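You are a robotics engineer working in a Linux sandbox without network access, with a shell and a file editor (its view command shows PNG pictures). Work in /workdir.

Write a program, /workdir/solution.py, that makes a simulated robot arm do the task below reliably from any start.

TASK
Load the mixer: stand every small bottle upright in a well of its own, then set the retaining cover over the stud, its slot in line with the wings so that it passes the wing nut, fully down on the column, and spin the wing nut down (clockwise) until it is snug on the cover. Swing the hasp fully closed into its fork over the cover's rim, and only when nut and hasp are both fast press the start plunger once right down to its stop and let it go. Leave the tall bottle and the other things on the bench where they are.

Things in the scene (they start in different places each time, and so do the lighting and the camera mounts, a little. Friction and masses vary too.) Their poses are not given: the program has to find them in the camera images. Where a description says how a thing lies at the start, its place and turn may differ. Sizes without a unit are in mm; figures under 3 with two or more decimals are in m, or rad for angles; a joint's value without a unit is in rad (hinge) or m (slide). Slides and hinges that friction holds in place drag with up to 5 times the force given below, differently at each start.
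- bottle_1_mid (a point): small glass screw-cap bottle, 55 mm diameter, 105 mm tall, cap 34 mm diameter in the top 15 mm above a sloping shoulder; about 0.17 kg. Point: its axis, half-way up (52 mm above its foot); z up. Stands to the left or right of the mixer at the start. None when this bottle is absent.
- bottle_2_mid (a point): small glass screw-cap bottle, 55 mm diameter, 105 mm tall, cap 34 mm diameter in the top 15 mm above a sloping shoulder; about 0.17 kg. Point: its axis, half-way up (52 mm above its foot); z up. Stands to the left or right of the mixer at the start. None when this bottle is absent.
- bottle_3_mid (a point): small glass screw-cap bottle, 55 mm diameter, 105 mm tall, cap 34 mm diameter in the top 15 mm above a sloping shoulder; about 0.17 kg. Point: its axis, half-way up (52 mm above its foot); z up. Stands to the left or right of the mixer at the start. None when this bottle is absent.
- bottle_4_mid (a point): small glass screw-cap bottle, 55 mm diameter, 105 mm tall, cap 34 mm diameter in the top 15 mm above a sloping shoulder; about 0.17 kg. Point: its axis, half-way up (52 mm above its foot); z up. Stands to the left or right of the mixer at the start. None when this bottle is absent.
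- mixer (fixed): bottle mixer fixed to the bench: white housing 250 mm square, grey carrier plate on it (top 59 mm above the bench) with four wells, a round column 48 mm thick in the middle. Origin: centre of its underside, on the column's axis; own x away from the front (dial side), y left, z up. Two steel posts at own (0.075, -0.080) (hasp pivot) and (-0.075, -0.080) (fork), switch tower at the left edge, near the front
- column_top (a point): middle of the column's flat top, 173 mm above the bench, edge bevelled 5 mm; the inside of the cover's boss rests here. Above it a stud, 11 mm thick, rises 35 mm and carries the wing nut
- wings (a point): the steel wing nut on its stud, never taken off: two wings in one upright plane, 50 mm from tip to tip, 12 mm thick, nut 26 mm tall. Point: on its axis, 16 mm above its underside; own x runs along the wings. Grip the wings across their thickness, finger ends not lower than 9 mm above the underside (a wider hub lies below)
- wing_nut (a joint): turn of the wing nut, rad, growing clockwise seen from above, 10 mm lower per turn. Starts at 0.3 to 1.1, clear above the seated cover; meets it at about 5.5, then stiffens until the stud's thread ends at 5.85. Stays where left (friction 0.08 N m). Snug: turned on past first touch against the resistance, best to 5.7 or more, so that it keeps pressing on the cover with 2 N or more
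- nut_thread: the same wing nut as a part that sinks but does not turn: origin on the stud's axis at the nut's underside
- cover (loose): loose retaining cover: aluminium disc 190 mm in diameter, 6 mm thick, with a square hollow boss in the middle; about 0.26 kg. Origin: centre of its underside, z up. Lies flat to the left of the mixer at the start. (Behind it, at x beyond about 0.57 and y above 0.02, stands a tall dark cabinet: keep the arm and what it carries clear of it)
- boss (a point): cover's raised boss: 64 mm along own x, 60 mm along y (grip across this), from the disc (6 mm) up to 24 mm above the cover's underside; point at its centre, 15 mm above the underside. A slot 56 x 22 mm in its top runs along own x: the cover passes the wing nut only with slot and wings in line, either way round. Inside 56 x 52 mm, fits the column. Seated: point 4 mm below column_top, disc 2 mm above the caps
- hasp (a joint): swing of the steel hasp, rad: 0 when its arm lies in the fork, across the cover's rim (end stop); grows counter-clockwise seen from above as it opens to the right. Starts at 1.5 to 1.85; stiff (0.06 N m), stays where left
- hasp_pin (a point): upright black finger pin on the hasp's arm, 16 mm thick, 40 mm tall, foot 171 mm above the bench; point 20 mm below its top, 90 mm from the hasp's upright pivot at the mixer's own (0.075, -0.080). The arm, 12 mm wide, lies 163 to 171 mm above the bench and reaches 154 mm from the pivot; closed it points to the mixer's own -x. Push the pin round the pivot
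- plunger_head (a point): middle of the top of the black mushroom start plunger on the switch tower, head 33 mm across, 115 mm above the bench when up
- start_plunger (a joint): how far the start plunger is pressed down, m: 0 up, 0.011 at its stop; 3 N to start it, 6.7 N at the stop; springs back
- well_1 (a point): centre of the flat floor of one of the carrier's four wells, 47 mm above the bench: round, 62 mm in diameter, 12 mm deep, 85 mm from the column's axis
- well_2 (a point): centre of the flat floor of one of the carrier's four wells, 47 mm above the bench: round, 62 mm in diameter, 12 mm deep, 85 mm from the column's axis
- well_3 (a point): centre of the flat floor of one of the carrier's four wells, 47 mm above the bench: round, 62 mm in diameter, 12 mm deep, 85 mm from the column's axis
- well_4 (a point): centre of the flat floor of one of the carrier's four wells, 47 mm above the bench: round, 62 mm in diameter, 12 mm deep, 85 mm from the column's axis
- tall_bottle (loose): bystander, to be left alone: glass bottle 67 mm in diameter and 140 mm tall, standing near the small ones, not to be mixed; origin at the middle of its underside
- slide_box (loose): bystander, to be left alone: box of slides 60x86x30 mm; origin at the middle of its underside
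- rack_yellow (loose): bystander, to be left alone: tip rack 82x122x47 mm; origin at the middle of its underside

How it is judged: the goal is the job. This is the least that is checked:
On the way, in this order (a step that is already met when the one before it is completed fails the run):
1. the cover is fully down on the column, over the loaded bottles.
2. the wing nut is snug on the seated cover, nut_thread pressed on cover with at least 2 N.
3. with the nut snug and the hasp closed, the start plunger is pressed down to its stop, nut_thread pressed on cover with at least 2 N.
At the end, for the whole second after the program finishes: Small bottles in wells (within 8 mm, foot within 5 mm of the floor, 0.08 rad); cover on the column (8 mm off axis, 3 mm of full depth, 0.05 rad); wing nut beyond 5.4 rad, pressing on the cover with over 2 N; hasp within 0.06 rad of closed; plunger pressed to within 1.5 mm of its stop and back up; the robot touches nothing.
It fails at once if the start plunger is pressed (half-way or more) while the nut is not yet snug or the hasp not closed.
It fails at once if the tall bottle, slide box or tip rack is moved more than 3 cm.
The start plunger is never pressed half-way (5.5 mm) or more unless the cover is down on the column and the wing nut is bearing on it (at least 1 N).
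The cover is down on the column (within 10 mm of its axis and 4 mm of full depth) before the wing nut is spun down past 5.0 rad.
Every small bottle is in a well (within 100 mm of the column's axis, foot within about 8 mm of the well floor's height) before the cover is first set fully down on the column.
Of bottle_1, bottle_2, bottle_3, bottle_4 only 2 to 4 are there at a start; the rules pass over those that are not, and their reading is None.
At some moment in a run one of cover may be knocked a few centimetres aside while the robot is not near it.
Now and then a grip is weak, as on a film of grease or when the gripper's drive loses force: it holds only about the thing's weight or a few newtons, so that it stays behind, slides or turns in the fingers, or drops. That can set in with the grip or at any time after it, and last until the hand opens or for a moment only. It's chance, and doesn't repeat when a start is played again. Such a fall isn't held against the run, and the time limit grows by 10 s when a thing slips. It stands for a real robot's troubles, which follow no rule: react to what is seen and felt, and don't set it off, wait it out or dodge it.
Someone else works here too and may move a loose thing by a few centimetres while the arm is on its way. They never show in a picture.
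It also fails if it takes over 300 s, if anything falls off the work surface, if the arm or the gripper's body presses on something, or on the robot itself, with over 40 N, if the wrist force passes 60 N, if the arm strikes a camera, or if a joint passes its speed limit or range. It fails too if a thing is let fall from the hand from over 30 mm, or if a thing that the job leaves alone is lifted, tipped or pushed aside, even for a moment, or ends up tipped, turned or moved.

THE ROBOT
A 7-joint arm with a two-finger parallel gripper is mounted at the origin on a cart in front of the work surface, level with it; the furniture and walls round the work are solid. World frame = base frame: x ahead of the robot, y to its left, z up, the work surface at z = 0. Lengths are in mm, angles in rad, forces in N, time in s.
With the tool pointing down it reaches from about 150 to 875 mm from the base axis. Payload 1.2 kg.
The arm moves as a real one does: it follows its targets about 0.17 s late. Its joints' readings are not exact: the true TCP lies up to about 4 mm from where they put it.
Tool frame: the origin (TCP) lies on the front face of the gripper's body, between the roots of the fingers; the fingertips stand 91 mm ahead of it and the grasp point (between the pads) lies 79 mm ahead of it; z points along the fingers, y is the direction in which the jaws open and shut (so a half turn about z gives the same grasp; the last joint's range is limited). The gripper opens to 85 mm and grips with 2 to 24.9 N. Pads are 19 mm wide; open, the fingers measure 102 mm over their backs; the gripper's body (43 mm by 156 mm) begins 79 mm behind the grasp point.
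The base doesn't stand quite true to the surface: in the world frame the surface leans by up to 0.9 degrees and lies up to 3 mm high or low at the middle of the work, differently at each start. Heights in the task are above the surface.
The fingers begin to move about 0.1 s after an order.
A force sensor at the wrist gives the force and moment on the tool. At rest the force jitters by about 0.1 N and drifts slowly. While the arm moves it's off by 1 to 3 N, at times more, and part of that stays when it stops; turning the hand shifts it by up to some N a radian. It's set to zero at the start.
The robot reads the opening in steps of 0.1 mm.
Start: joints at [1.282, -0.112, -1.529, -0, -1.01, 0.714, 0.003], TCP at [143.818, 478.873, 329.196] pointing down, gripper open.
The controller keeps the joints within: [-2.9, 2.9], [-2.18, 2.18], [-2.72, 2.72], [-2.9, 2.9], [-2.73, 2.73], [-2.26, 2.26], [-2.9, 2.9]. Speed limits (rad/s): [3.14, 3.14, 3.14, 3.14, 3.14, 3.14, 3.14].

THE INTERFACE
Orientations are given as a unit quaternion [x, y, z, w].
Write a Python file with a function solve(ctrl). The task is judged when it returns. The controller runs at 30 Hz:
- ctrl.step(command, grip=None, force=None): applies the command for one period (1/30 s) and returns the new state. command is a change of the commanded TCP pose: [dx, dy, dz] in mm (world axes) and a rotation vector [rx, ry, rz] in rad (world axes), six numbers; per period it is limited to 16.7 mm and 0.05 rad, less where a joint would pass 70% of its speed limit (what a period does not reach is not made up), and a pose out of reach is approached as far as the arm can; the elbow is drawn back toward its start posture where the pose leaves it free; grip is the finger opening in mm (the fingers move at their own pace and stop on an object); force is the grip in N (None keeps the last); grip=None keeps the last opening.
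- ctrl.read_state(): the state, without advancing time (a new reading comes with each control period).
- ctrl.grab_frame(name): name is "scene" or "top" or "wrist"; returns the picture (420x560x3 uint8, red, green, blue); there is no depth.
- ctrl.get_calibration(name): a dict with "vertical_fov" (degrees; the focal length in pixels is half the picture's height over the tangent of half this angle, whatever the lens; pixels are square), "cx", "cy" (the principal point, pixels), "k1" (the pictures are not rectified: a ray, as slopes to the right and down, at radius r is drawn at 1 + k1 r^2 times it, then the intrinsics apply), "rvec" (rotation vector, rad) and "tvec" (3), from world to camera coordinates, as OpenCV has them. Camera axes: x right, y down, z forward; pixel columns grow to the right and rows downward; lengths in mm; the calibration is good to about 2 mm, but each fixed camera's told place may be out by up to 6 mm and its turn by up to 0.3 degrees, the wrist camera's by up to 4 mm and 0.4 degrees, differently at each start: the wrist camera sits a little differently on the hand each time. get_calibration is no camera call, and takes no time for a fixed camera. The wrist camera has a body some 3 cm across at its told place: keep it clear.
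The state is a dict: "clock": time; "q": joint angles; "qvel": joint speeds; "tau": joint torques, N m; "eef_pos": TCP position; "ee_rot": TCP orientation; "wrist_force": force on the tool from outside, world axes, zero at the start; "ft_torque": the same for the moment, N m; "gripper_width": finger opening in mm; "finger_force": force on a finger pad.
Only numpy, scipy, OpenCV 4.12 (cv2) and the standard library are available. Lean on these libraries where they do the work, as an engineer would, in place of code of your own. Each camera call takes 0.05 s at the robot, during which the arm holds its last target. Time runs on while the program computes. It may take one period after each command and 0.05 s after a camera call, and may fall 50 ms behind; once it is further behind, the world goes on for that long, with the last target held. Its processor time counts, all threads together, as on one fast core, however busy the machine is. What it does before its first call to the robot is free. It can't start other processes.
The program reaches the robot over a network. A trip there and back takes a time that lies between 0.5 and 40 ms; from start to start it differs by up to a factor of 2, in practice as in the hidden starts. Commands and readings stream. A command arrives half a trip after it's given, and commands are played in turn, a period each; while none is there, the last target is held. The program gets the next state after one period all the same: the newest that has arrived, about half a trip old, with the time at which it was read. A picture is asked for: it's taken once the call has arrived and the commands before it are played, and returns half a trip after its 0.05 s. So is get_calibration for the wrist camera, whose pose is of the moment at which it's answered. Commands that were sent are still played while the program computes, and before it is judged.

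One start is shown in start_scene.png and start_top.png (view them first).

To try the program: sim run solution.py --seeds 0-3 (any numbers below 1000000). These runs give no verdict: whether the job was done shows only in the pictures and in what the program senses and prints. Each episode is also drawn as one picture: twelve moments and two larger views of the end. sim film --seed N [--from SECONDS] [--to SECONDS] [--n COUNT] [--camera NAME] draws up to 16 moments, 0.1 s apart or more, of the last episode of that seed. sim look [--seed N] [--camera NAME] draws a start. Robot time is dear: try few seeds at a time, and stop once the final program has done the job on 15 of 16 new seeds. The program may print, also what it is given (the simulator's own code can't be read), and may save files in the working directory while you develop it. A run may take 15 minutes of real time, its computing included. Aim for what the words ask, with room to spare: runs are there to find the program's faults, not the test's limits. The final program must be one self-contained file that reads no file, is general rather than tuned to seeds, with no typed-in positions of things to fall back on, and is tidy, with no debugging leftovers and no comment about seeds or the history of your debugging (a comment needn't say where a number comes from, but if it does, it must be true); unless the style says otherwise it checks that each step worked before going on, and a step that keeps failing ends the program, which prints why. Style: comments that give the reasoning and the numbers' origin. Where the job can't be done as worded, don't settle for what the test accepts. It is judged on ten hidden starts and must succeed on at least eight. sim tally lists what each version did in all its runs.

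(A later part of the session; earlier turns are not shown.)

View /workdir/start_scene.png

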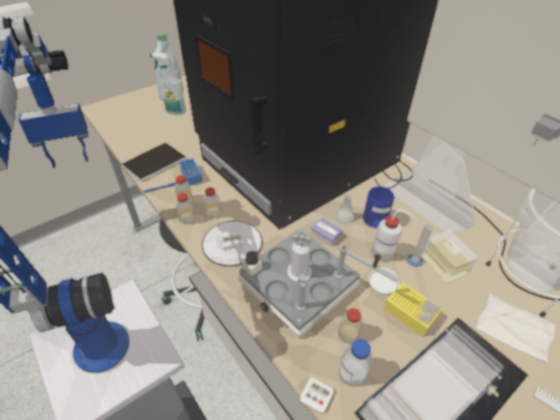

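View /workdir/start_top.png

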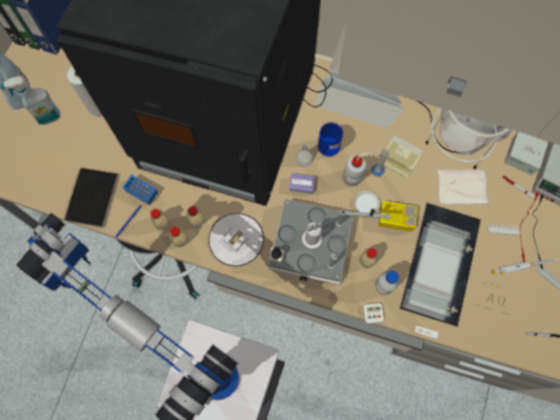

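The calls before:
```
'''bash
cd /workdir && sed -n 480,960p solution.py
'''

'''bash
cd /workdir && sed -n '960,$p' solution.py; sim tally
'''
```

```text
                            np.ones((5, 5)))
    contours, _ = cv2.findContours(mask, cv2.RETR_EXTERNAL, cv2.CHAIN_APPROX_NONE)
    if not contours:
        raise Retry("the cover's slot is not to be seen")
    corners = cv2.boxPoints(cv2.minAreaRect(max(contours, key=cv2.contourArea)))[:, ::-1]
    side = max(np.diff(corners[:3], axis=0), key=distance)
    if distance(side) * 0.5 < 40:
        raise Retry("the cover's slot is not to be seen whole")
    return bearing(side)


# ---------------------------------------------------------------- arm

class Arm:
    """Moves the hand in the mixer's frame, and takes pictures in that frame."""

    def __init__(self, ctrl):
        self.ctrl = ctrl
        self.state = ctrl.read_state()
        self.frame, self.mount, self.lean = np.eye(4), np.eye(4), np.zeros(2)
        self.finger = FINGER_LENGTH     # corrected by touch for the camera's error in height
        self.top_error = np.eye(4)    # the overhead camera's error, as seen at the mixer
        self.holding = None             # the width of the thing carried
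        self.forces = [np.array(self.state["wrist_force"])]
        self.adopt_reading()
        self.pose = np.zeros(4)
        self.pose = self.actual()

    def adopt_reading(self):
        """Commands are changes of a target that can't be read: at rest the arm is on it."""
        self.sent = (np.array(self.state["eef_pos"]), Rotation.from_quat(self.state["ee_rot"]))

    def set_frame(self, frame, mount=np.eye(4), lean=(0, 0)):
        self.frame, self.mount, self.lean = frame, mount, lean
        self.pose = self.actual()

    def correct_height(self, excess):
        """A touch showed that the fingertips' height was reckoned too high by this much."""
        self.finger += excess
        self.pose = self.pose - (0, 0, excess, 0)

    def actual(self):
        """The hand's pose by the joints' readings."""
        tcp = np.array(self.state["eef_pos"])
        tool = rigid(Rotation.from_quat(self.state["ee_rot"]).as_rotvec(), tcp)
        tool = np.linalg.inv(self.frame) @ leaning(self.lean, tcp) @ tool
        turn = (bearing(-tool[:2, 0]) - self.pose[3] + np.pi) % (2 * np.pi) - np.pi
        return np.r_[tool[:3, 3] - (0, 0, self.finger), self.pose[3] + turn]

    def last_joint(self, poses):
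        """With the tool down, the last joint makes up the arm's bearing less the heading."""
        return (bearing(moved(self.frame, poses[..., :3])) - poses[..., 3]
                - bearing(self.frame[:2, 0]))

    @property
    def width(self):
        return self.state["gripper_width"]

    def force(self, periods=2):
        return np.mean(self.forces[-periods:], axis=0) @ self.frame[:3, :3]

    def step(self, pose=None, **grip):
        if pose is not None:
            self.pose = np.array(pose, float)
        tcp = moved(self.frame, self.pose[:3] + (0, 0, self.finger))
        c, s = direction(self.pose[3])
        down = np.array([[-c, -s, 0], [-s, c, 0], [0, 0, -1]])
        turn = Rotation.from_matrix(leaning(self.lean, tcp)[:3, :3].T @ self.frame[:3, :3] @ down)
        command = np.r_[tcp - self.sent[0], (turn * self.sent[1].inv()).as_rotvec()]
        self.sent = (tcp, turn)
        self.state = self.ctrl.step(command, **grip)
        self.forces = self.forces[-9:] + [np.array(self.state["wrist_force"])]
        if self.holding and self.width < self.holding - 8:
            self.holding = None
            self.step(grip=56)      # shutting further would only flick the thing about
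            raise Retry("it slipped out of the fingers")

    def wait(self, periods):
        for _ in range(periods):
            self.step()

    def settle(self, within=0.6):
        """Wait until the arm has crept on to its target, which takes up to about a second."""
        calm = 0
        for _ in range(45):
            before = self.state["eef_pos"]
            self.step()
            near = distance(self.state["eef_pos"], self.sent[0]) < within
            calm = calm + 1 if near and distance(self.state["eef_pos"], before) < 0.1 else 0
            if calm >= 4:
                break

    def glide(self, speed, length):
        """Shares of a move's length, period by period: even speed between soft ramps."""
        pace = np.convolve(np.ones(int(length / speed * RATE) + 1), np.hanning(16)[1:-1])
        return np.cumsum(pace) / pace.sum()

    def move(self, target, speed=320, limit=25):
        """Go in a straight line; back off if the hand meets more than 'limit'."""
        start, target, rest = self.pose, np.array(target, float), self.force(5)
        # 1.3 rad/s keeps the turn inside the controller's 0.05 rad a period.
        length = max(distance(target[:3], start[:3]), abs(target[3] - start[3]) / 1.3 * speed)
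        for share in self.glide(speed, length) if length > 0.05 else ():
            self.step(start + share * (target - start))
            if distance(self.force(), rest) > limit:
                self.yield_to_contact()
                raise Retry("the hand met something on its way")

    def yield_to_contact(self, back=(0, 0, 0)):
        """Take back the part of the command that the arm has not carried out, and 'back' more.

        The joints' friction keeps up some 6 N, which is 2 mm of command, until it is undone.
        """
        start, end = self.pose, self.actual() + np.r_[back, 0]
        for share in np.linspace(0.2, 1, 5):
            self.step(start + share * (end - start))
        self.wait(STILL)

    def rise(self, z, speed=320):
        self.move([*self.pose[:2], z, self.pose[3]], speed, limit=40)

    def feel(self, way, length, speed, limit, give=0.0):
        """Creep along a direction until resisted by 'limit'; returns the pose there, or None.

        The arm is about 3 N/mm stiff and follows 0.2 s late, so each 10 mm/s adds some 6 N
        after the stop. With 'give' (mm per period and N) the hand yields to sideways forces.
        """
        way, rest, pace = np.array(way, float), self.force(5), speed / RATE
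        for k in range(int(length / pace) + STILL):
            push = self.force() - rest
            if -push @ way > limit:
                return self.actual()
            side = push - way * (push @ way)
            drift = give * side * max(0, 1 - 1.5 / (distance(side) + 1e-6))    # 1.5 N is noise
            self.step(self.pose + np.r_[way * pace * (k < length / pace) + drift, 0])
        return None

    def jaws(self, opening, force=FULL_GRIP, wait=True):
        """Open or shut the fingers; waits for them to stop."""
        self.step(grip=opening, force=force)
        widths = []
        while wait and len(widths) < 60 and (len(widths) < 9 or np.ptp(widths[-4:]) > 0.2):
            self.step()
            widths.append(self.width)

    def look(self):
        self.settle(within=2)
        picture = Picture(self.ctrl.grab_frame("wrist"), self.ctrl.get_calibration("wrist"))
        picture.tcp = np.array(self.state["eef_pos"])
        picture.pose = picture.wrist_pose(self.frame, self.mount, self.lean)
        return picture

    def overview(self, name):
        picture = Picture(self.ctrl.grab_frame(name), self.ctrl.get_calibration(name))
        picture.pose = picture.told @ (self.top_error if name == "top" else np.eye(4)) @ self.frame
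        return picture


def hand_shape(opening, load=None):
    """The hand as upright cylinders: (toward the camera, along the jaws, radius, bottom, top).

    Heights count from the fingertips. A load is (radius, how far it hangs below them).
    """
    rows = [(CAMERA_REACH, 0, 22, 130, 176)]
    rows += [(0, along, 28, FINGER_LENGTH - 4, 190) for along in (-59, -30, 0, 30, 59)]
    for side in (-1, 1):        # the fingers widen toward their roots
        along = side * (opening / 2 + 4)
        rows += [(0, along, 11, 0, 40), (0, along, 19, 40, FINGER_LENGTH)]
    if load:
        rows.append((0, 0, load[0], -load[1], 20))
    return np.array(rows, float)


# The wrist doesn't turn with the hand, and a motor sticks out 80 mm to the arm's right.
WRIST_SHAPE = np.array([(0, 0, 35, 190, 340), (0, -30, 32, 275, 340), (0, -58, 32, 275, 340)])


def place_shape(shape, xy, turn):
    """Where a shape's cylinders stand when it is at xy, turned so."""
    turn = turn[..., None]
    return (xy[..., None, :] + shape[:, :1] * direction(turn)
            + shape[:, 1:2] * direction(turn + np.pi / 2))


def cabinet_gap(shape, tips, turn):
    """The least gap between the cabinet and a shape, at poses given in the world frame."""
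    parts = place_shape(shape, tips[..., :2], turn)
    short = CABINET_CORNER - parts
    to_wall = distance(np.maximum(short, 0)) + np.minimum(short.max(-1), 0) - shape[:, 2]
    z = tips[..., 2:]
    above_or_below = np.maximum(z + shape[:, 3] - HANDLE_SPAN[1], HANDLE_SPAN[0] - z - shape[:, 4])
    to_handle = np.maximum(distance(parts, HANDLE) - HANDLE_R - shape[:, 2], above_or_below)
    return np.minimum(to_wall, to_handle).min(-1)


# ---------------------------------------------------------------- the job

class Job:
    def __init__(self, ctrl):
        self.arm = Arm(ctrl)
        self.waiting = []       # tops of the caps of the bottles still to be loaded
        self.loaded = []        # numbers of the wells that hold a bottle
        self.bottles = 0        # how many there are in all
        self.not_caps = []      # places where a red spot turned out to be no bottle
        self.disturbed = False  # a bottle may have fallen on or about the mixer
        self.height_known = False
        self.tall = self.plunger = self.hasp = self.nut = None
        self.free_spot = None   # the hand's pose when it last took a thing off the bench
        self.load = None        # (radius, how far it hangs below the fingertips)

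    def say(self, text):
        print(f"{self.arm.state['clock']:6.1f} s  {text}")

    def run(self):
        self.survey()
        while self.attempt("loading a bottle", self.load_next_bottle):
            pass
        self.attempt("fitting the cover", self.fit_cover_on)
        self.attempt("tightening the nut", self.tighten_nut)
        self.attempt("closing the hasp", self.close_hasp)
        self.press_plunger()

    def attempt(self, what, step):
        for _ in range(TRIES):
            try:
                return step()
            except Retry as trouble:
                reason = trouble
                self.say(f"{what}: {reason}")
                self.withdraw()
        raise Failed(f"{what} failed {TRIES} times; last: {reason}")

    def withdraw(self):
        """Get the hand empty and clear. A thing still held goes back to the bench."""
        arm = self.arm
        if arm.holding:
            try:
                self.set_down_on_bench()
            except Retry as trouble:
                if arm.holding:
                    raise Failed(f"the thing in the hand can't be put back: {trouble}")
        arm.jaws(np.clip(arm.width + 20, 56, 85))
        self.follow(self.climb(arm.pose, max(CRUISE_Z, arm.pose[2]), hand_shape(arm.width)))

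    def set_down_on_bench(self):
        arm, hang = self.arm, self.load[1]
        above = np.r_[self.free_spot[:2], hang + 22, self.free_spot[3]]
        shape = hand_shape(arm.width, self.load)
        self.follow(self.route(above, shape, CRUISE_Z + hang), CARRY_SPEED)
        arm.settle()
        if arm.feel((0, 0, -1), 45, 14, 3) is None:
            raise Retry("the thing in the hand met no bench")
        arm.yield_to_contact((0, 0, 1.5))
        arm.holding = None
        arm.jaws(np.clip(arm.width + 30, 56, 85))

    # ---- keeping clear

    def obstacles(self, berth=0):
        """Upright cylinders (x, y, radius, top).

        Loose things may have been moved since they were seen, so they get a berth, as far as
        that leaves the hand its room where it is now.
        """
        rows = [(0, 0, 27, NUT_TOP_Z), (*PIVOT, 14, 182), (*FORK, 18, 185),
                (*self.plunger, 30, PLUNGER_Z), (*on_hasp(self.hasp, PIN_ORBIT), PIN_R, PIN_TOP_Z)]
        edge = make_grid((0, 0), HOUSING_HALF - 15, 22).reshape(-1, 2)
        rows += [(*xy, 15, PLATE_Z) for xy in edge if np.abs(xy).max() > HOUSING_HALF - 20]
        rows += [(*xy, 8, HASP_TOP_Z) for xy in on_hasp(self.hasp, np.linspace(0, HASP_LENGTH, 16))]
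        rows += [(*WELLS[k], BOTTLE_R, SEATED_CAP_Z) for k in self.loaded]
        loose = [(*cap[:2], BOTTLE_R, cap[2]) for cap in self.waiting] + [(*self.tall, TALL_R, TALL_H)]
        for x, y, radius, top in loose:
            spare = distance(self.arm.pose[:2], (x, y)) - radius - BOTTLE_R - GAP
            rows.append((x, y, radius + np.clip(spare, 0, berth), top))
        return np.array(rows, float)

    def room(self, poses, shape, obstacles=None):
        """The least gap, at each pose, to the cabinet and to obstacles that the hand is beside."""
        poses, frame = np.asarray(poses, float), self.arm.frame
        tips = moved(frame, poses[..., :3])
        room = np.minimum(cabinet_gap(shape, tips, poses[..., 3] + bearing(frame[:2, 0])),
                          cabinet_gap(WRIST_SHAPE, tips, bearing(tips)))
        for x, y, radius, top in () if obstacles is None else obstacles:
            low = shape[poses[..., 2].min() + shape[:, 3] < top + 10]
            if len(low):
                gaps = distance(place_shape(low, poses[..., :2], poses[..., 3]), (x, y))
                gaps = np.where(poses[..., 2:3] + low[:, 3] < top + 10, gaps - low[:, 2], np.inf)
                room = np.minimum(room, gaps.min(-1) - radius)
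        if obstacles is not None and shape[-1, 2] == BOTTLE_R:
            # Never over the plunger, however high: a bottle that slipped would start the mixer.
            room = np.minimum(room, distance(poses[..., :2], self.plunger) - BOTTLE_R)
        return np.where(np.abs(self.arm.last_joint(poses)) < LAST_JOINT_RANGE, room, -np.inf)

    def best_pose(self, point, shape, headings=None, near=None):
        """The pose at a point with ample room and little turning; returns it and its room.

        Room straight above it counts too, though less: the hand has to get there.
        """
        headings = np.arange(-3.6, 3.7, 0.1) if headings is None else np.array(headings)
        poses = at_height(np.tile(point, (len(headings), 1)), headings)
        room = self.room(poses, shape, self.obstacles())
        overhead = self.room(at_height(at_height(poses[:, :2], CRUISE_Z), headings), shape)
        near = self.arm.pose[3] if near is None else near
        best = np.argmax(np.minimum(room, 25) + np.clip(overhead, -20, 25) / 2
                         - 2 * np.abs(headings - near))
        return poses[best], room[best]

    def pick_way(self, ways, shape, obstacles, needed):
        """The first of the ways (each a row of waypoints) with enough room, else the roomiest."""
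        ways = np.asarray(ways, float)
        shares = np.linspace(0, 1, 20)[:, None]
        poses = ways[:, :-1, None] + shares * np.diff(ways, axis=1)[:, :, None]
        room = self.room(poses, shape, obstacles).min((1, 2))
        best = np.argmax(np.minimum(room, needed))
        return list(ways[best]), room[best]

    def climb(self, pose, z, shape):
        """Waypoints from a pose up to height z: straight up, or out from under the handle."""
        needed = min(GAP, self.room(pose, shape)) - 1
        way, room = self.pick_way([[pose, [*pose[:2], z, pose[3]]]], shape, None, needed)
        if room < needed:
            under = max(pose[2], HANDLE_SPAN[0] - 190 - GAP)
            dodges = sorted(((-back, 0, 0, turn) for back in (0, 15, 30, 45, 60)
                             for turn in (0, -0.4, 0.4, -0.8, 0.8)), key=lambda d: abs(d[3]) * 30 - d[0])
            low, high = np.r_[pose[:2], under, pose[3]], np.r_[pose[:2], z, pose[3]]
            dodge, more = self.pick_way([[low, low + d, high + d] for d in np.array(dodges)], shape,
                                        self.obstacles(), needed)
            if more > room:
                way, room = [pose, *dodge], more
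        if room < 0:
            raise Retry("the cabinet is in the way")
        return way

    def plan(self, target, shape, z, obstacles=None):
        """Waypoints to the target, crossing at height z; and the room it has to spare.

        The crossing has at most one corner, over the bench, and the hand may do its turning
        before the corner, after it, or all along.
        """
        up, down = self.climb(self.arm.pose, z, shape), self.climb(target, z, shape)[::-1]
        a, c = up[-1], down[0]
        needed = min(GAP, self.room([a, c], shape).min()) - 1
        way, room = self.pick_way([[a, c]], shape, obstacles, needed)
        if room < needed <= self.room([a, c], shape, obstacles).min():
            corners = make_grid((-30, 0), (120, 270), 30).reshape(-1, 2)
            first, second = distance(corners, a[:2]), distance(corners, c[:2])
            ways = [[a, [*corners[k], z, a[3] + share * (c[3] - a[3])], c]
                    for k in np.argsort(first + second)[:90]
                    for share in (first[k] / (first[k] + second[k]), 0, 1)]
            way, room = self.pick_way(ways, shape, obstacles, needed)
        return up[1:] + way[1:] + down[1:], room - needed

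    def route(self, target, shape, z):
        """Waypoints to the target at a height where only the cabinet can be in the way."""
        way, spare = self.plan(target, shape, z)
        if spare < -8:
            raise Retry("there is no clear way past the cabinet")
        return way

    def follow(self, way, speed=320):
        for pose in way:
            self.arm.move(pose, speed)

    def travel(self, target):
        """Take the empty hand to the target, over everything on the bench."""
        target = np.array(target, float)
        height = max(CRUISE_Z, min(target[2], self.arm.pose[2]))
        self.follow(self.route(target, hand_shape(85), height))

    def look_down_on(self, xy, z, heading=0.0):
        """A picture with the camera, rather than the fingers, straight above a place."""
        self.travel([*(xy - CAMERA_REACH * direction(heading)), z, heading])
        return self.arm.look()

    # ---- finding things

    def survey(self):
        """Find the mixer and its parts, and calibrate the wrist camera on it."""
        arm = self.arm
        rough = spot_mixer(arm.overview("top"))
        arm.set_frame(rough)
        self.tall, score = spot_tall_bottle(arm.overview("top"), arm.overview("scene"),
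                                            make_grid((0, 0), (240, 750), 3))
        if score < 0.4:
            raise Failed("the tall bottle is not to be seen")
        self.take_stock()       # now, while the arm hides nothing
        self.bottles = len(self.waiting)
        pictures = []
        # Headings all round, at two heights; the last view is from straight over the nut.
        for pose in ((-20, -20, 340, 1.9), (0, -20, CRUISE_Z, 1.2), (10, -30, 340, -0.4),
                     (0, -10, CRUISE_Z, -1.9), (-CAMERA_REACH, 0, CRUISE_Z, 0)):
            self.travel(pose)
            if not pictures:
                arm.wait(36)
                arm.adopt_reading()
            pictures.append(arm.look())
        frame, mount, lean, share = survey_mixer(pictures, rough)
        arm.set_frame(frame, mount, lean)
        arm.top_error = rigid(shift=np.r_[rough[:2, 3] - frame[:2, 3], 0])
        for picture in pictures:
            picture.pose = picture.wrist_pose(frame, mount, lean)
        self.plunger = find_plunger(pictures)
        self.hasp = find_hasp(pictures)
        self.say(f"{self.bottles} bottles; mixer at {frame[:3, 3].round()}, hasp at {self.hasp:.2f}")

    def take_stock(self):
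        """List the bottles still on the bench, and see whether the tall one was moved."""
        top, scene = self.arm.overview("top"), self.arm.overview("scene")
        tall, score = spot_tall_bottle(top, scene, make_grid(self.tall, 90, 3))
        if score > 1:
            self.tall = tall
        self.waiting = []
        for cap in spot_caps(top, scene, at_height(WELLS[self.loaded], SEATED_CAP_Z)):
            # The wash bottle at the back has a red cap too, but it is taller and further off.
            world = moved(self.arm.frame, cap)
            if (abs(world[0] - self.arm.frame[0, 3]) < 210 and distance(world[:2]) < REACH
                    and (world[:2] < CABINET_CORNER).any()
                    and np.abs(cap[:2]).max() > HOUSING_HALF and cap[2] < 140
                    and all(distance(cap[:2], other[:2]) > 45
                            for other in self.waiting + self.not_caps)):
                self.waiting.append(cap)
        # Nearest first clears the way for the rest; a fallen one needs the most room of all.
        self.waiting.sort(key=lambda cap: (cap[2] < 65, distance(cap[:2])))

    def inspect_mixer(self):
        """See which wells are loaded; returns the other caps on the mixer."""
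        picture = self.look_down_on(np.array([55.0, 0]), 330)
        self.loaded = [k for k in range(len(WELLS)) if is_seated(picture, k, 25)]
        known = picture.project(at_height(WELLS[self.loaded], SEATED_CAP_Z))
        strays = [cap for cap, _ in size_up_caps(picture) if np.abs(cap[:2]).max() < HOUSING_HALF + 10
                  and (distance(known, picture.project(cap)) > 15).all()]
        return strays

    # ---- bottles

    def load_next_bottle(self):
        """Move one bottle to a well; False if none is left."""
        strays = self.inspect_mixer() if self.disturbed else []
        self.take_stock()
        if not (strays or self.waiting or self.disturbed) and len(self.loaded) < len(WELLS):
            self.travel([-CAMERA_REACH, 0, CRUISE_Z, 0])    # in case the arm was hiding one
            self.take_stock()
        if not (strays or self.waiting) or len(self.loaded) == len(WELLS):
            if len(self.loaded) < max(2, self.bottles):
                raise Failed("a bottle is missing")
            return False
        cap = (strays + self.waiting)[0]
        self.strike_off(cap)
        if strays or not self.reach_bottle(cap):
            self.stand_bottle_up(cap)
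            raise Retry("a fallen bottle had to be stood up first")
        well, way = self.choose_well()
        self.grip_bottle()
        self.disturbed = True
        self.place_bottle(well, way)
        self.disturbed = False
        self.say(f"bottle {len(self.loaded)} stands in its well")
        return True

    def strike_off(self, cap):
        self.waiting = [other for other in self.waiting if distance(other[:2], cap[:2]) > 45]

    def reach_bottle(self, cap):
        """Put the open jaws round a bottle's cap; False if none stands upright there.

        At the cap, the hand is well above the other bottles and the bottle hangs plumb.
        """
        arm, opening, hover = self.arm, 56, 25
        shape = hand_shape(opening)
        cap = np.r_[cap[:2], max(cap[2], BOTTLE_H)]
        z = CRUISE_Z
        for _ in range(TRIES):
            self.swing_hasp_aside(cap, shape)
            pose, room = self.best_pose(cap - (0, 0, CAP_DEPTH), shape)
            if room < -3:
                raise Retry("there is no room for the hand at the bottle")
            arm.jaws(opening + 20, wait=False)
            self.travel([*pose[:2], z, pose[3]])
            cap = fit_cap(arm.look(), cap, 60)
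            if cap is None or cap[2] < BOTTLE_H - 25:
                return False
```

```text
                return False
            self.strike_off(cap)
            z = cap[2] + hover
            if distance(arm.pose[:3], (*cap[:2], z)) < 8:
                break
        else:
            raise Retry("the bottle does not stay in one place")
        if not self.height_known:
            self.touch_cap(cap)
        arm.jaws(opening, wait=False)
        arm.move([*cap[:2], *arm.pose[2:]])
        arm.move([*cap[:2], cap[2] - CAP_DEPTH, pose[3]], 50, limit=8)
        arm.settle()
        self.load = BOTTLE_R, BOTTLE_H - CAP_DEPTH
        return True

    def choose_well(self):
        """The free well to which the bottle can be carried lowest, and the way there.

        The lower it travels, the better it lands should it slip.
        """
        shape, hang = hand_shape(2 * CAP_R, self.load), self.load[1]
        free = sorted(set(range(len(WELLS))) - set(self.loaded),
                      key=lambda k: distance(WELLS[k], self.arm.pose[:2]))
        obstacles = self.obstacles(berth=25)
        options = []
        for foot in (PLATE_Z, PLUNGER_Z, SEATED_CAP_Z, 185, NUT_TOP_Z):
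            for well in free:
                pose, _ = self.best_pose(np.r_[WELLS[well], WELL_FLOOR_Z + hang], hand_shape(60))
                pose[2] = PLATE_Z + 14 + hang
                way, spare = self.plan(pose, shape, foot + 14 + hang, obstacles)
                if spare >= 0:
                    return well, way
                options.append((spare, well, way))
        spare, well, way = max(options, key=lambda option: option[0])
        if spare < 5 - GAP:
            raise Retry("there is no clear way to a well")
        return well, way

    def grip_bottle(self):
        arm = self.arm
        arm.jaws(0)
        if abs(arm.width - 2 * CAP_R) > 3:
            raise Retry(f"the fingers closed to {arm.width:.0f} mm, not on the cap")
        self.free_spot = arm.pose

    def touch_cap(self, cap):
        """Feel the height of a cap: the survey can't tell how high the camera sits on the hand."""
        arm = self.arm
        arm.jaws(0, wait=False)
        arm.move([*cap[:2], cap[2] + 9, arm.pose[3]], 100)
        arm.jaws(0)
        touch = arm.feel((0, 0, -1), 17, 10, 2)
        arm.rise(cap[2] + 10)
        if touch is None:
            raise Retry("the cap is not where it was seen")
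        arm.correct_height(touch[2] - cap[2])
        self.height_known = True
        arm.jaws(56)

    def cap_in_hand(self):
        """The cap's top relative to the fingertips: toward the camera, along the jaws, up."""
        picture, hand = self.arm.look(), self.arm.actual()
        cap = fit_cap(picture, hand[:3] + (0, 0, CAP_DEPTH - 2), 15)
        if cap is None:
            raise Retry("the cap is not square between the fingers")
        return moved(rigid((0, 0, -hand[3])), cap - hand[:3])

    def place_bottle(self, well, way):
        arm, hang, pose = self.arm, self.load[1], way[-1]
        as_gripped = self.cap_in_hand()
        arm.holding = arm.width
        self.follow(way, CARRY_SPEED)
        # The jaws centre the cap between them; it can only have slid down or toward the camera.
        slid = self.cap_in_hand() - as_gripped
        aim = WELLS[well] - slid[0] * direction(pose[3])
        # The well leaves 3.5 mm all round: should the foot land on the rim, try around it.
        for shift in [(0, 0), *(4.5 * direction(np.arange(6) * np.pi / 3))]:
            arm.move([*(aim + shift), PLATE_Z + 7 + hang - slid[2], pose[3]], 100, limit=10)
            arm.settle(within=1)
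            touch = arm.feel((0, 0, -1), 34, 15, 3, give=0.05)
            if touch is None:
                raise Retry("the bottle met no floor")
            arm.yield_to_contact((0, 0, 1.5))
            slid = self.cap_in_hand() - as_gripped
            if touch[2] - hang + slid[2] < (PLATE_Z + WELL_FLOOR_Z) / 2:
                break
            arm.rise(PLATE_Z + 7 + hang - slid[2])
        else:
            raise Retry("the bottle does not go into the well")
        arm.holding = None
        arm.jaws(60)
        arm.rise(SEATED_CAP_Z + 25, 150)
        if not is_seated(arm.look(), well, 8):
            raise Retry("the bottle does not stand upright in its well")
        self.loaded.append(well)

    def stand_bottle_up(self, cap):
        """Lift a fallen bottle by a light pinch of its cap, so that it swings down to hang."""
        arm, opening = self.arm, 52
        arm.jaws(opening + 20, wait=False)
        z, heading = CRUISE_Z, None
        for _ in range(2):
            heading = self.viewpoint(cap[:2], z, heading)
            picture = self.look_down_on(cap[:2], z, heading)
            seen = [found for found in size_up_caps(picture) if distance(found[0][:2], cap[:2]) < 90]
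            if not seen:
                self.not_caps.append(cap)
                if not self.disturbed:      # nothing has fallen, so it was miscounted
                    self.bottles -= 1
                raise Retry("no cap is there")
            cap, jaws = min(seen, key=lambda found: distance(found[0][:2], cap[:2]))
            z = max(cap[2] + 30, TALL_H + 20 if distance(cap[:2]) > 330 else CRUISE_Z)
        headings = None if jaws is None else jaws + np.pi * np.arange(-2.5, 3)
        depth = CAP_DEPTH if jaws is None else 9
        # The cap's size tells its height only well enough to say what the bottle rests on.
        if jaws is not None:
            cap[2] = min((BOTTLE_R, PLATE_Z + BOTTLE_R), key=lambda axis: abs(axis - cap[2]))
        elif cap[2] > SEATED_CAP_Z - 15:
            cap[2] = np.clip(cap[2] - 4, SEATED_CAP_Z, PLATE_Z + BOTTLE_H)
        pose, room = self.best_pose(cap - (0, 0, depth), hand_shape(opening), headings)
        if room < -6:
            raise Retry("there is no room for the hand at the fallen bottle")
        arm.jaws(opening, wait=False)
        self.travel(pose + (0, 0, 35, 0))
        arm.settle()
        arm.feel((0, 0, -1), 35, 25, 4)
        arm.yield_to_contact()
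        arm.jaws(0, force=5)      # enough to carry 1.7 N, too little to stop it turning
        if abs(arm.width - 2 * CAP_R) > 5:
            raise Retry(f"the fingers closed to {arm.width:.0f} mm, not on the fallen bottle's cap")
        arm.holding, self.load = arm.width, (BOTTLE_R, BOTTLE_H - 10)
        if self.free_spot is None:
            self.free_spot = pose
        arm.rise(arm.pose[2] + (20 if jaws is None else 95), 60)
        arm.wait(RATE)
        arm.jaws(0)
        self.set_down_on_bench()

    def viewpoint(self, xy, z, near=None):
        """The heading at which the camera can be straight over a place with most room."""
        headings = np.arange(-3, 3.1, 0.2)
        poses = at_height(at_height(xy - CAMERA_REACH * direction(headings), z), headings)
        near = self.arm.pose[3] if near is None else near
        return headings[np.argmax(np.minimum(self.room(poses, hand_shape(85)), 30)
                                  - 2 * np.abs(headings - near))]

    # ---- cover

    def fit_cover_on(self):
        self.arm.jaws(COVER_OPENING, wait=False)
        picture = self.look_down_on(np.zeros(2), CRUISE_Z + 15)
        # After a slip the cover may have dropped on to its seat, or caught on the way.
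        cover = find_cover(picture, (0, 0), 20, COVER_SEAT_Z + np.arange(0, 50, 12))
        if cover is None:
            self.measure_nut(0.1, 1.3, picture)
            self.set_cover(self.take_cover_from_bench())
        elif not cover_is_seated(cover):
            headings = -self.nut + np.pi * np.arange(-1, 2)
            pose, _ = self.best_pose(cover + (0, 0, DISC_H), hand_shape(COVER_OPENING), headings)
            self.travel(pose + (0, 0, 30, 0))
            self.grip_cover(pose, 0)
            self.set_cover(0)
        self.say("the cover is down on the column")

    def take_cover_from_bench(self):
        """Grip the cover's boss; returns the angle from its slot to the hand's heading."""
        arm, shape = self.arm, hand_shape(COVER_OPENING)
        place, _, score = match_outline(arm.overview("top"), make_grid((-50, 250), 280, 3),
                                        DISC_H, circle((0, 0), 0, COVER_R, 120))
        if score < 0.3:
            raise Retry("the cover is not to be seen")
        picture = self.look_down_on(place, CRUISE_Z, self.viewpoint(place, CRUISE_Z, 0))
        for _ in range(TRIES):
            cover = find_cover(picture, place, 70, [0])
            if cover is None:
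                raise Retry("the cover does not lie flat where it was seen")
            place, slot = cover[:2], find_slot(picture, cover)
            # Across the 60 mm side the jaws centre the slot's tight direction. The other side
            # serves where the switch tower or the cabinet leaves no room for that.
            grips = [(*self.best_pose(cover + (0, 0, DISC_H), shape,
                                      slot + across + np.pi * np.arange(-2, 3)), across)
                     for across in (0, np.pi / 2)]
            pose, room, across = max(grips, key=lambda grip: min(grip[1], 8))
            if room < -8:
                raise Retry("there is no room for the hand at the cover")
            hover = pose + (0, 0, 65, 0)
            if distance(arm.pose[:3], hover[:3]) < 8 and abs(arm.pose[3] - pose[3]) < 0.1:
                break
            self.travel(hover)
            picture = arm.look()
        else:
            raise Retry("the cover does not stay in one place")
        self.grip_cover(pose, across)
        self.slide_cover_clear()
        self.free_spot = arm.pose
        return across

    def grip_cover(self, pose, across):
        """Feel for the disc, so as to take as much of the low boss as the pads can get."""
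        arm = self.arm
        arm.move([*pose[:2], arm.pose[2], pose[3]])
        arm.move(pose + (0, 0, 8, 0), 80, limit=8)
        arm.settle()
        touch = arm.feel((0, 0, -1), 17, 10, 2.5)
        if touch is None:
            raise Retry("the cover is not where it was seen")
        arm.rise(touch[2] + 2.5)
        arm.settle()
        arm.jaws(0)
        if abs(arm.width - (BOSS_LENGTH if across else BOSS_WIDTH)) > 2.5:
            raise Retry(f"the fingers closed to {arm.width:.0f} mm, not across the boss")
        arm.holding, self.load = arm.width, (COVER_R, arm.actual()[2] - touch[2] + DISC_H)

    def slide_cover_clear(self):
        """The disc fits under the housing: draw it out along the bench before lifting it."""
        arm = self.arm
        shifts = make_grid((0, 0), 100, 5).reshape(-1, 2)
        poses = arm.pose + np.pad(shifts[np.argsort(distance(shifts))], ((0, 0), (0, 2)))
        room = self.room(poses, hand_shape(arm.width, self.load), self.obstacles())
        best = np.argmax(np.minimum(room, 8))
        arm.move(poses[best], 60, limit=15)

    def cover_in_hand(self):
        """The middle of the cover's underside relative to the fingertips, as for a cap."""
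        picture, hand = self.arm.look(), self.arm.actual()
        cover, share = fit_cover(picture, hand[:3] - (0, 0, self.load[1]))
        if share < 0.4:
            raise Retry("the cover has tipped in the fingers")
        return moved(rigid((0, 0, -hand[3])), cover - hand[:3])

    def set_cover(self, across):
        arm, hang = self.arm, self.load[1]
        as_gripped = self.cover_in_hand()
        shape, z = hand_shape(arm.width, self.load), NUT_TOP_Z + 14 + hang
        pose, _ = self.best_pose((0, 0, z), shape, across - self.nut + np.pi * np.arange(-1, 2))
        self.follow(self.route(pose, shape, z), CARRY_SPEED)
        held = self.cover_in_hand()
        aim = -held[0] * direction(pose[3])
        z -= 10 + held[2] - as_gripped[2]
        # The slot passes the nut's hub by about a millimetre: if it catches, try around it.
        ring = direction(-self.nut + np.pi / 2 * np.array([1, 3, 0, 2]))
        for shift in [(0, 0), *(1.5 * ring), *(3 * ring[:2])]:
            arm.move([*(aim + shift), z, pose[3]], 100)
            arm.settle()
            touch = arm.feel((0, 0, -1), z - COVER_SEAT_Z + 2, 16, 5, give=0.05)
            if touch is None:
                raise Retry("the cover met no seat")
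            arm.yield_to_contact((0, 0, 2))
            height = touch[2] - hang + self.cover_in_hand()[2] - as_gripped[2] - COVER_SEAT_Z
            if height < 4.5:
                break
            z = touch[2] + 4
            arm.rise(z)
        else:
            raise Retry("the cover does not go down the column")
        arm.correct_height(height)      # the nut and the plunger are gauged from the seat
        arm.holding = None
        arm.jaws(COVER_OPENING)
        arm.rise(arm.pose[2] + 25, 50)
        picture = self.look_down_on(np.zeros(2), CRUISE_Z + 15)
        cover = find_cover(picture, (0, 0), 20, [COVER_SEAT_Z])
        if cover is None or not cover_is_seated(cover):
            raise Retry("the cover is not fully down")

    # ---- wing nut

    def measure_nut(self, low, high, picture=None):
        """Look at the nut's turn; from another side too if shadows spoil the first look."""
        found = []
        for heading in (0, -1.3, 1.3):
            picture = picture or self.look_down_on(np.zeros(2), CRUISE_Z, heading)
            found.append(find_nut(picture, low, high))
            if found[-1][1] > 0.55:
                break
            picture = None
        self.nut = max(found, key=lambda match: match[1])[0]

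    def tighten_nut(self):
        try:
            while not self.turn_nut():
                pass
        except Retry as trouble:
            self.say(f"tightening the nut: {trouble}")
            self.withdraw()
        self.measure_nut(self.nut - 1, min(self.nut + 0.6, NUT_END + 0.15))
        self.say(f"the nut is at {self.nut:.2f}")
        if self.nut < NUT_SNUG:
            raise Retry("the nut is not snug yet")

    def turn_nut(self):
        """One stroke of the wrist; True if it was the one against the end of the thread."""
        arm, start, opening = self.arm, self.nut, 64
        # The open jaws clear the wings, so the wrist winds back without rising. Of the headings
        # in line with the wings, the last leaves the longest stroke.
        headings = -start + np.pi * np.arange(-1, 4)
        poses = at_height(np.tile((0, 0, nut_underside(start) + 13), (5, 1)), headings)
        pose = poses[np.abs(arm.last_joint(poses)) < LAST_JOINT_RANGE][-1]
        arm.jaws(opening, wait=False)
        if distance(arm.pose[:2]) > 5 or arm.pose[2] > NUT_TOP_Z:
            self.travel([0, 0, CRUISE_Z, pose[3]])
        arm.move(pose, 100, limit=12)
        arm.settle()
        arm.jaws(0)
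        shut = arm.width
        if abs(shut - WING_WIDTH) > 4:
            raise Retry(f"the fingers closed to {shut:.0f} mm, not on the wings")
        # A stiff nut pries the jaws apart and lags behind them, by 1 rad per 14 mm as measured
        # at the thread's end. Turning 0.3 past that end covers the lag.
        free, left = LAST_JOINT_RANGE - arm.last_joint(pose), NUT_END + 0.3 - start
        last = left <= free
        stroke = left if last else min(free, left - 0.9)
        for share in arm.glide(0.7 if last else 1.1, stroke):
            arm.step(pose - share * stroke * np.array([0, 0, NUT_LEAD, 1]))
            pried = arm.width > shut + 5
            if pried or abs(arm.state["ft_torque"][2]) > 1.1:
                break
        arm.wait(STILL)
        self.nut = min(start + pose[3] - arm.actual()[3] - (arm.width - shut) / 14, NUT_END)
        arm.jaws(opening)
        if share < 0.999 and self.nut < NUT_SNUG:
            raise Retry("the fingers lost their hold of the wings")
        return last

    # ---- hasp

    def measure_hasp(self):
        pin = on_hasp(self.hasp, PIN_ORBIT)
        self.hasp = find_hasp([self.look_down_on(pin, CRUISE_Z + 20, self.hasp)])

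    def swing_hasp(self, angle):
        """Lead the pin round the pivot between half-open jaws, which leave it free to turn."""
        arm, z = self.arm, HASP_TOP_Z + 16
        arm.jaws(50, wait=False)
        self.measure_hasp()
        start = self.hasp
        self.travel([*on_hasp(start, PIN_ORBIT), CRUISE_Z, start])
        arm.move([*on_hasp(start, PIN_ORBIT), z, start], 80, limit=8)
        arm.jaws(2 * (PIN_R + PIN_SLACK))
        end = angle + np.sign(angle - start) * PIN_SLACK / PIN_ORBIT
        rest = arm.force(5)
        for share in arm.glide(0.7, abs(end - start)):
            self.hasp = start + share * (end - start)
            arm.step([*on_hasp(self.hasp, PIN_ORBIT), z, self.hasp])
            if distance(arm.force(), rest) > 22:
                arm.yield_to_contact()
                raise Retry("the hasp is blocked")
        self.hasp = angle
        arm.settle(within=2)

    def swing_hasp_aside(self, cap, shape):
        """If the open hasp is in the way of a bottle or of the hand at it, swing it elsewhere."""
        angles = np.arange(0.9, 1.85, 0.05)     # under 0.9 it would be in the cover's way
        arms = on_hasp(np.r_[angles, self.hasp][:, None], np.linspace(0, HASP_LENGTH, 16))
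        gaps = distance(arms[:, :, None], np.array([cap, *self.waiting])[:, :2]).min(1)
        _, room = self.best_pose(cap - (0, 0, CAP_DEPTH), shape)
        best = np.argmax(np.minimum(gaps[:-1], 60).sum(1) + np.minimum(gaps[:-1, 0], 80))
        if (gaps[-1, 0] < BOTTLE_R + 20 or room < 4) and gaps[-1, 0] < min(gaps[best, 0] - 10, 90):
            self.swing_hasp(angles[best])
            self.arm.jaws(50)
            self.say(f"the hasp is swung to {self.hasp:.2f}, clear of a bottle")

    def close_hasp(self):
        arm = self.arm
        self.swing_hasp(0.1)
        # Its friction takes 3.3 N at the most, so 8 N more means that it is in the fork.
        stop = arm.feel((0, 1, 0), 26, 12, 8)
        arm.yield_to_contact((0, -2, 0))
        arm.jaws(50)
        self.measure_hasp()
        if stop is None:
            raise Retry("the hasp met no stop")
        # The place of the stop gives the angle best; the look shows that the hasp stayed there.
        felt = (FORK[1] - stop[1] + PIN_SLACK) / PIN_ORBIT
        self.say(f"the hasp is at {felt:.2f} by feel and {self.hasp:.2f} by sight")
        if felt > 0.03 or self.hasp > 0.06:
            raise Retry("the hasp is not closed")

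    # ---- plunger

    def press_plunger(self):
        """Press once only, whatever comes of it."""
        arm = self.arm
        pose, _ = self.best_pose(np.r_[self.plunger, PLUNGER_Z - PLUNGER_TRAVEL], hand_shape(0))
        arm.jaws(0, wait=False)
        self.travel([*pose[:2], CRUISE_Z, pose[3]])
        arm.move([*pose[:2], PLUNGER_Z + 8, pose[3]], 120, limit=10)
        arm.settle()
        # The spring gives 6.7 N at the stop, so 11 N means that the stop bears the rest.
        stop = arm.feel((0, 0, -1), 8 + PLUNGER_TRAVEL + 10, 10, 11)
        arm.wait(STILL)
        arm.rise(CRUISE_Z)
        arm.wait(STILL)
        if stop is None or stop[2] > PLUNGER_Z - PLUNGER_TRAVEL + 4:
            raise Failed("the plunger did not go down to its stop")
        self.say("the mixer is started")


def solve(ctrl):
    job = Job(ctrl)
    try:
        job.run()
    except (Failed, Retry) as reason:
        job.say(f"stopping: {reason}")
version 1, dev/p0.py: 2 runs, on seeds 0-1; peak wrist force 0 N, highest fall 0 mm, largest shift of a thing to be left alone 0 mm
version 2, dev/p1.py: 1 runs, on seeds 0; peak wrist force 1 N, highest fall 0 mm, largest shift of a thing to be left alone 0 mm
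version 3, dev/p2.py: 1 runs, on seeds 0; peak wrist force 9 N, highest fall 0 mm, largest shift of a thing to be left alone 0 mm
version 4, dev/rec.py: 2 runs, on seeds 0; peak wrist force 42 N, highest fall 846 mm, largest shift of a thing to be left alone 0 mm
version 5, dev/rec.py: 3 runs, on seeds 0-1; peak wrist force 13 N, highest fall 0 mm, largest shift of a thing to be left alone 0 mm
version 6, dev/rec.py: 1 runs, on seeds 1; peak wrist force 15 N, highest fall 0 mm, largest shift of a thing to be left alone 0 mm
version 7, dev/rec.py: 1 runs, on seeds 15; peak wrist force 15 N, highest fall 0 mm, largest shift of a thing to be left alone 0 mm
version 8, dev/drop.py: 1 runs, on seeds 3; peak wrist force 6 N, highest fall 115 mm, largest shift of a thing to be left alone 0 mm
version 9, dev/drop.py: 1 runs, on seeds 8; peak wrist force 7 N, highest fall 0 mm, largest shift of a thing to be left alone 0 mm
version 10, dev/drop.py: 2 runs, on seeds 8; peak wrist force 12 N, highest fall 8 mm, largest shift of a thing to be left alone 0 mm
version 11, dev/rec.py: 5 runs, on seeds 10-14; peak wrist force 15 N, highest fall 0 mm, largest shift of a thing to be left alone 0 mm
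The program as it stands hasn't run.
```

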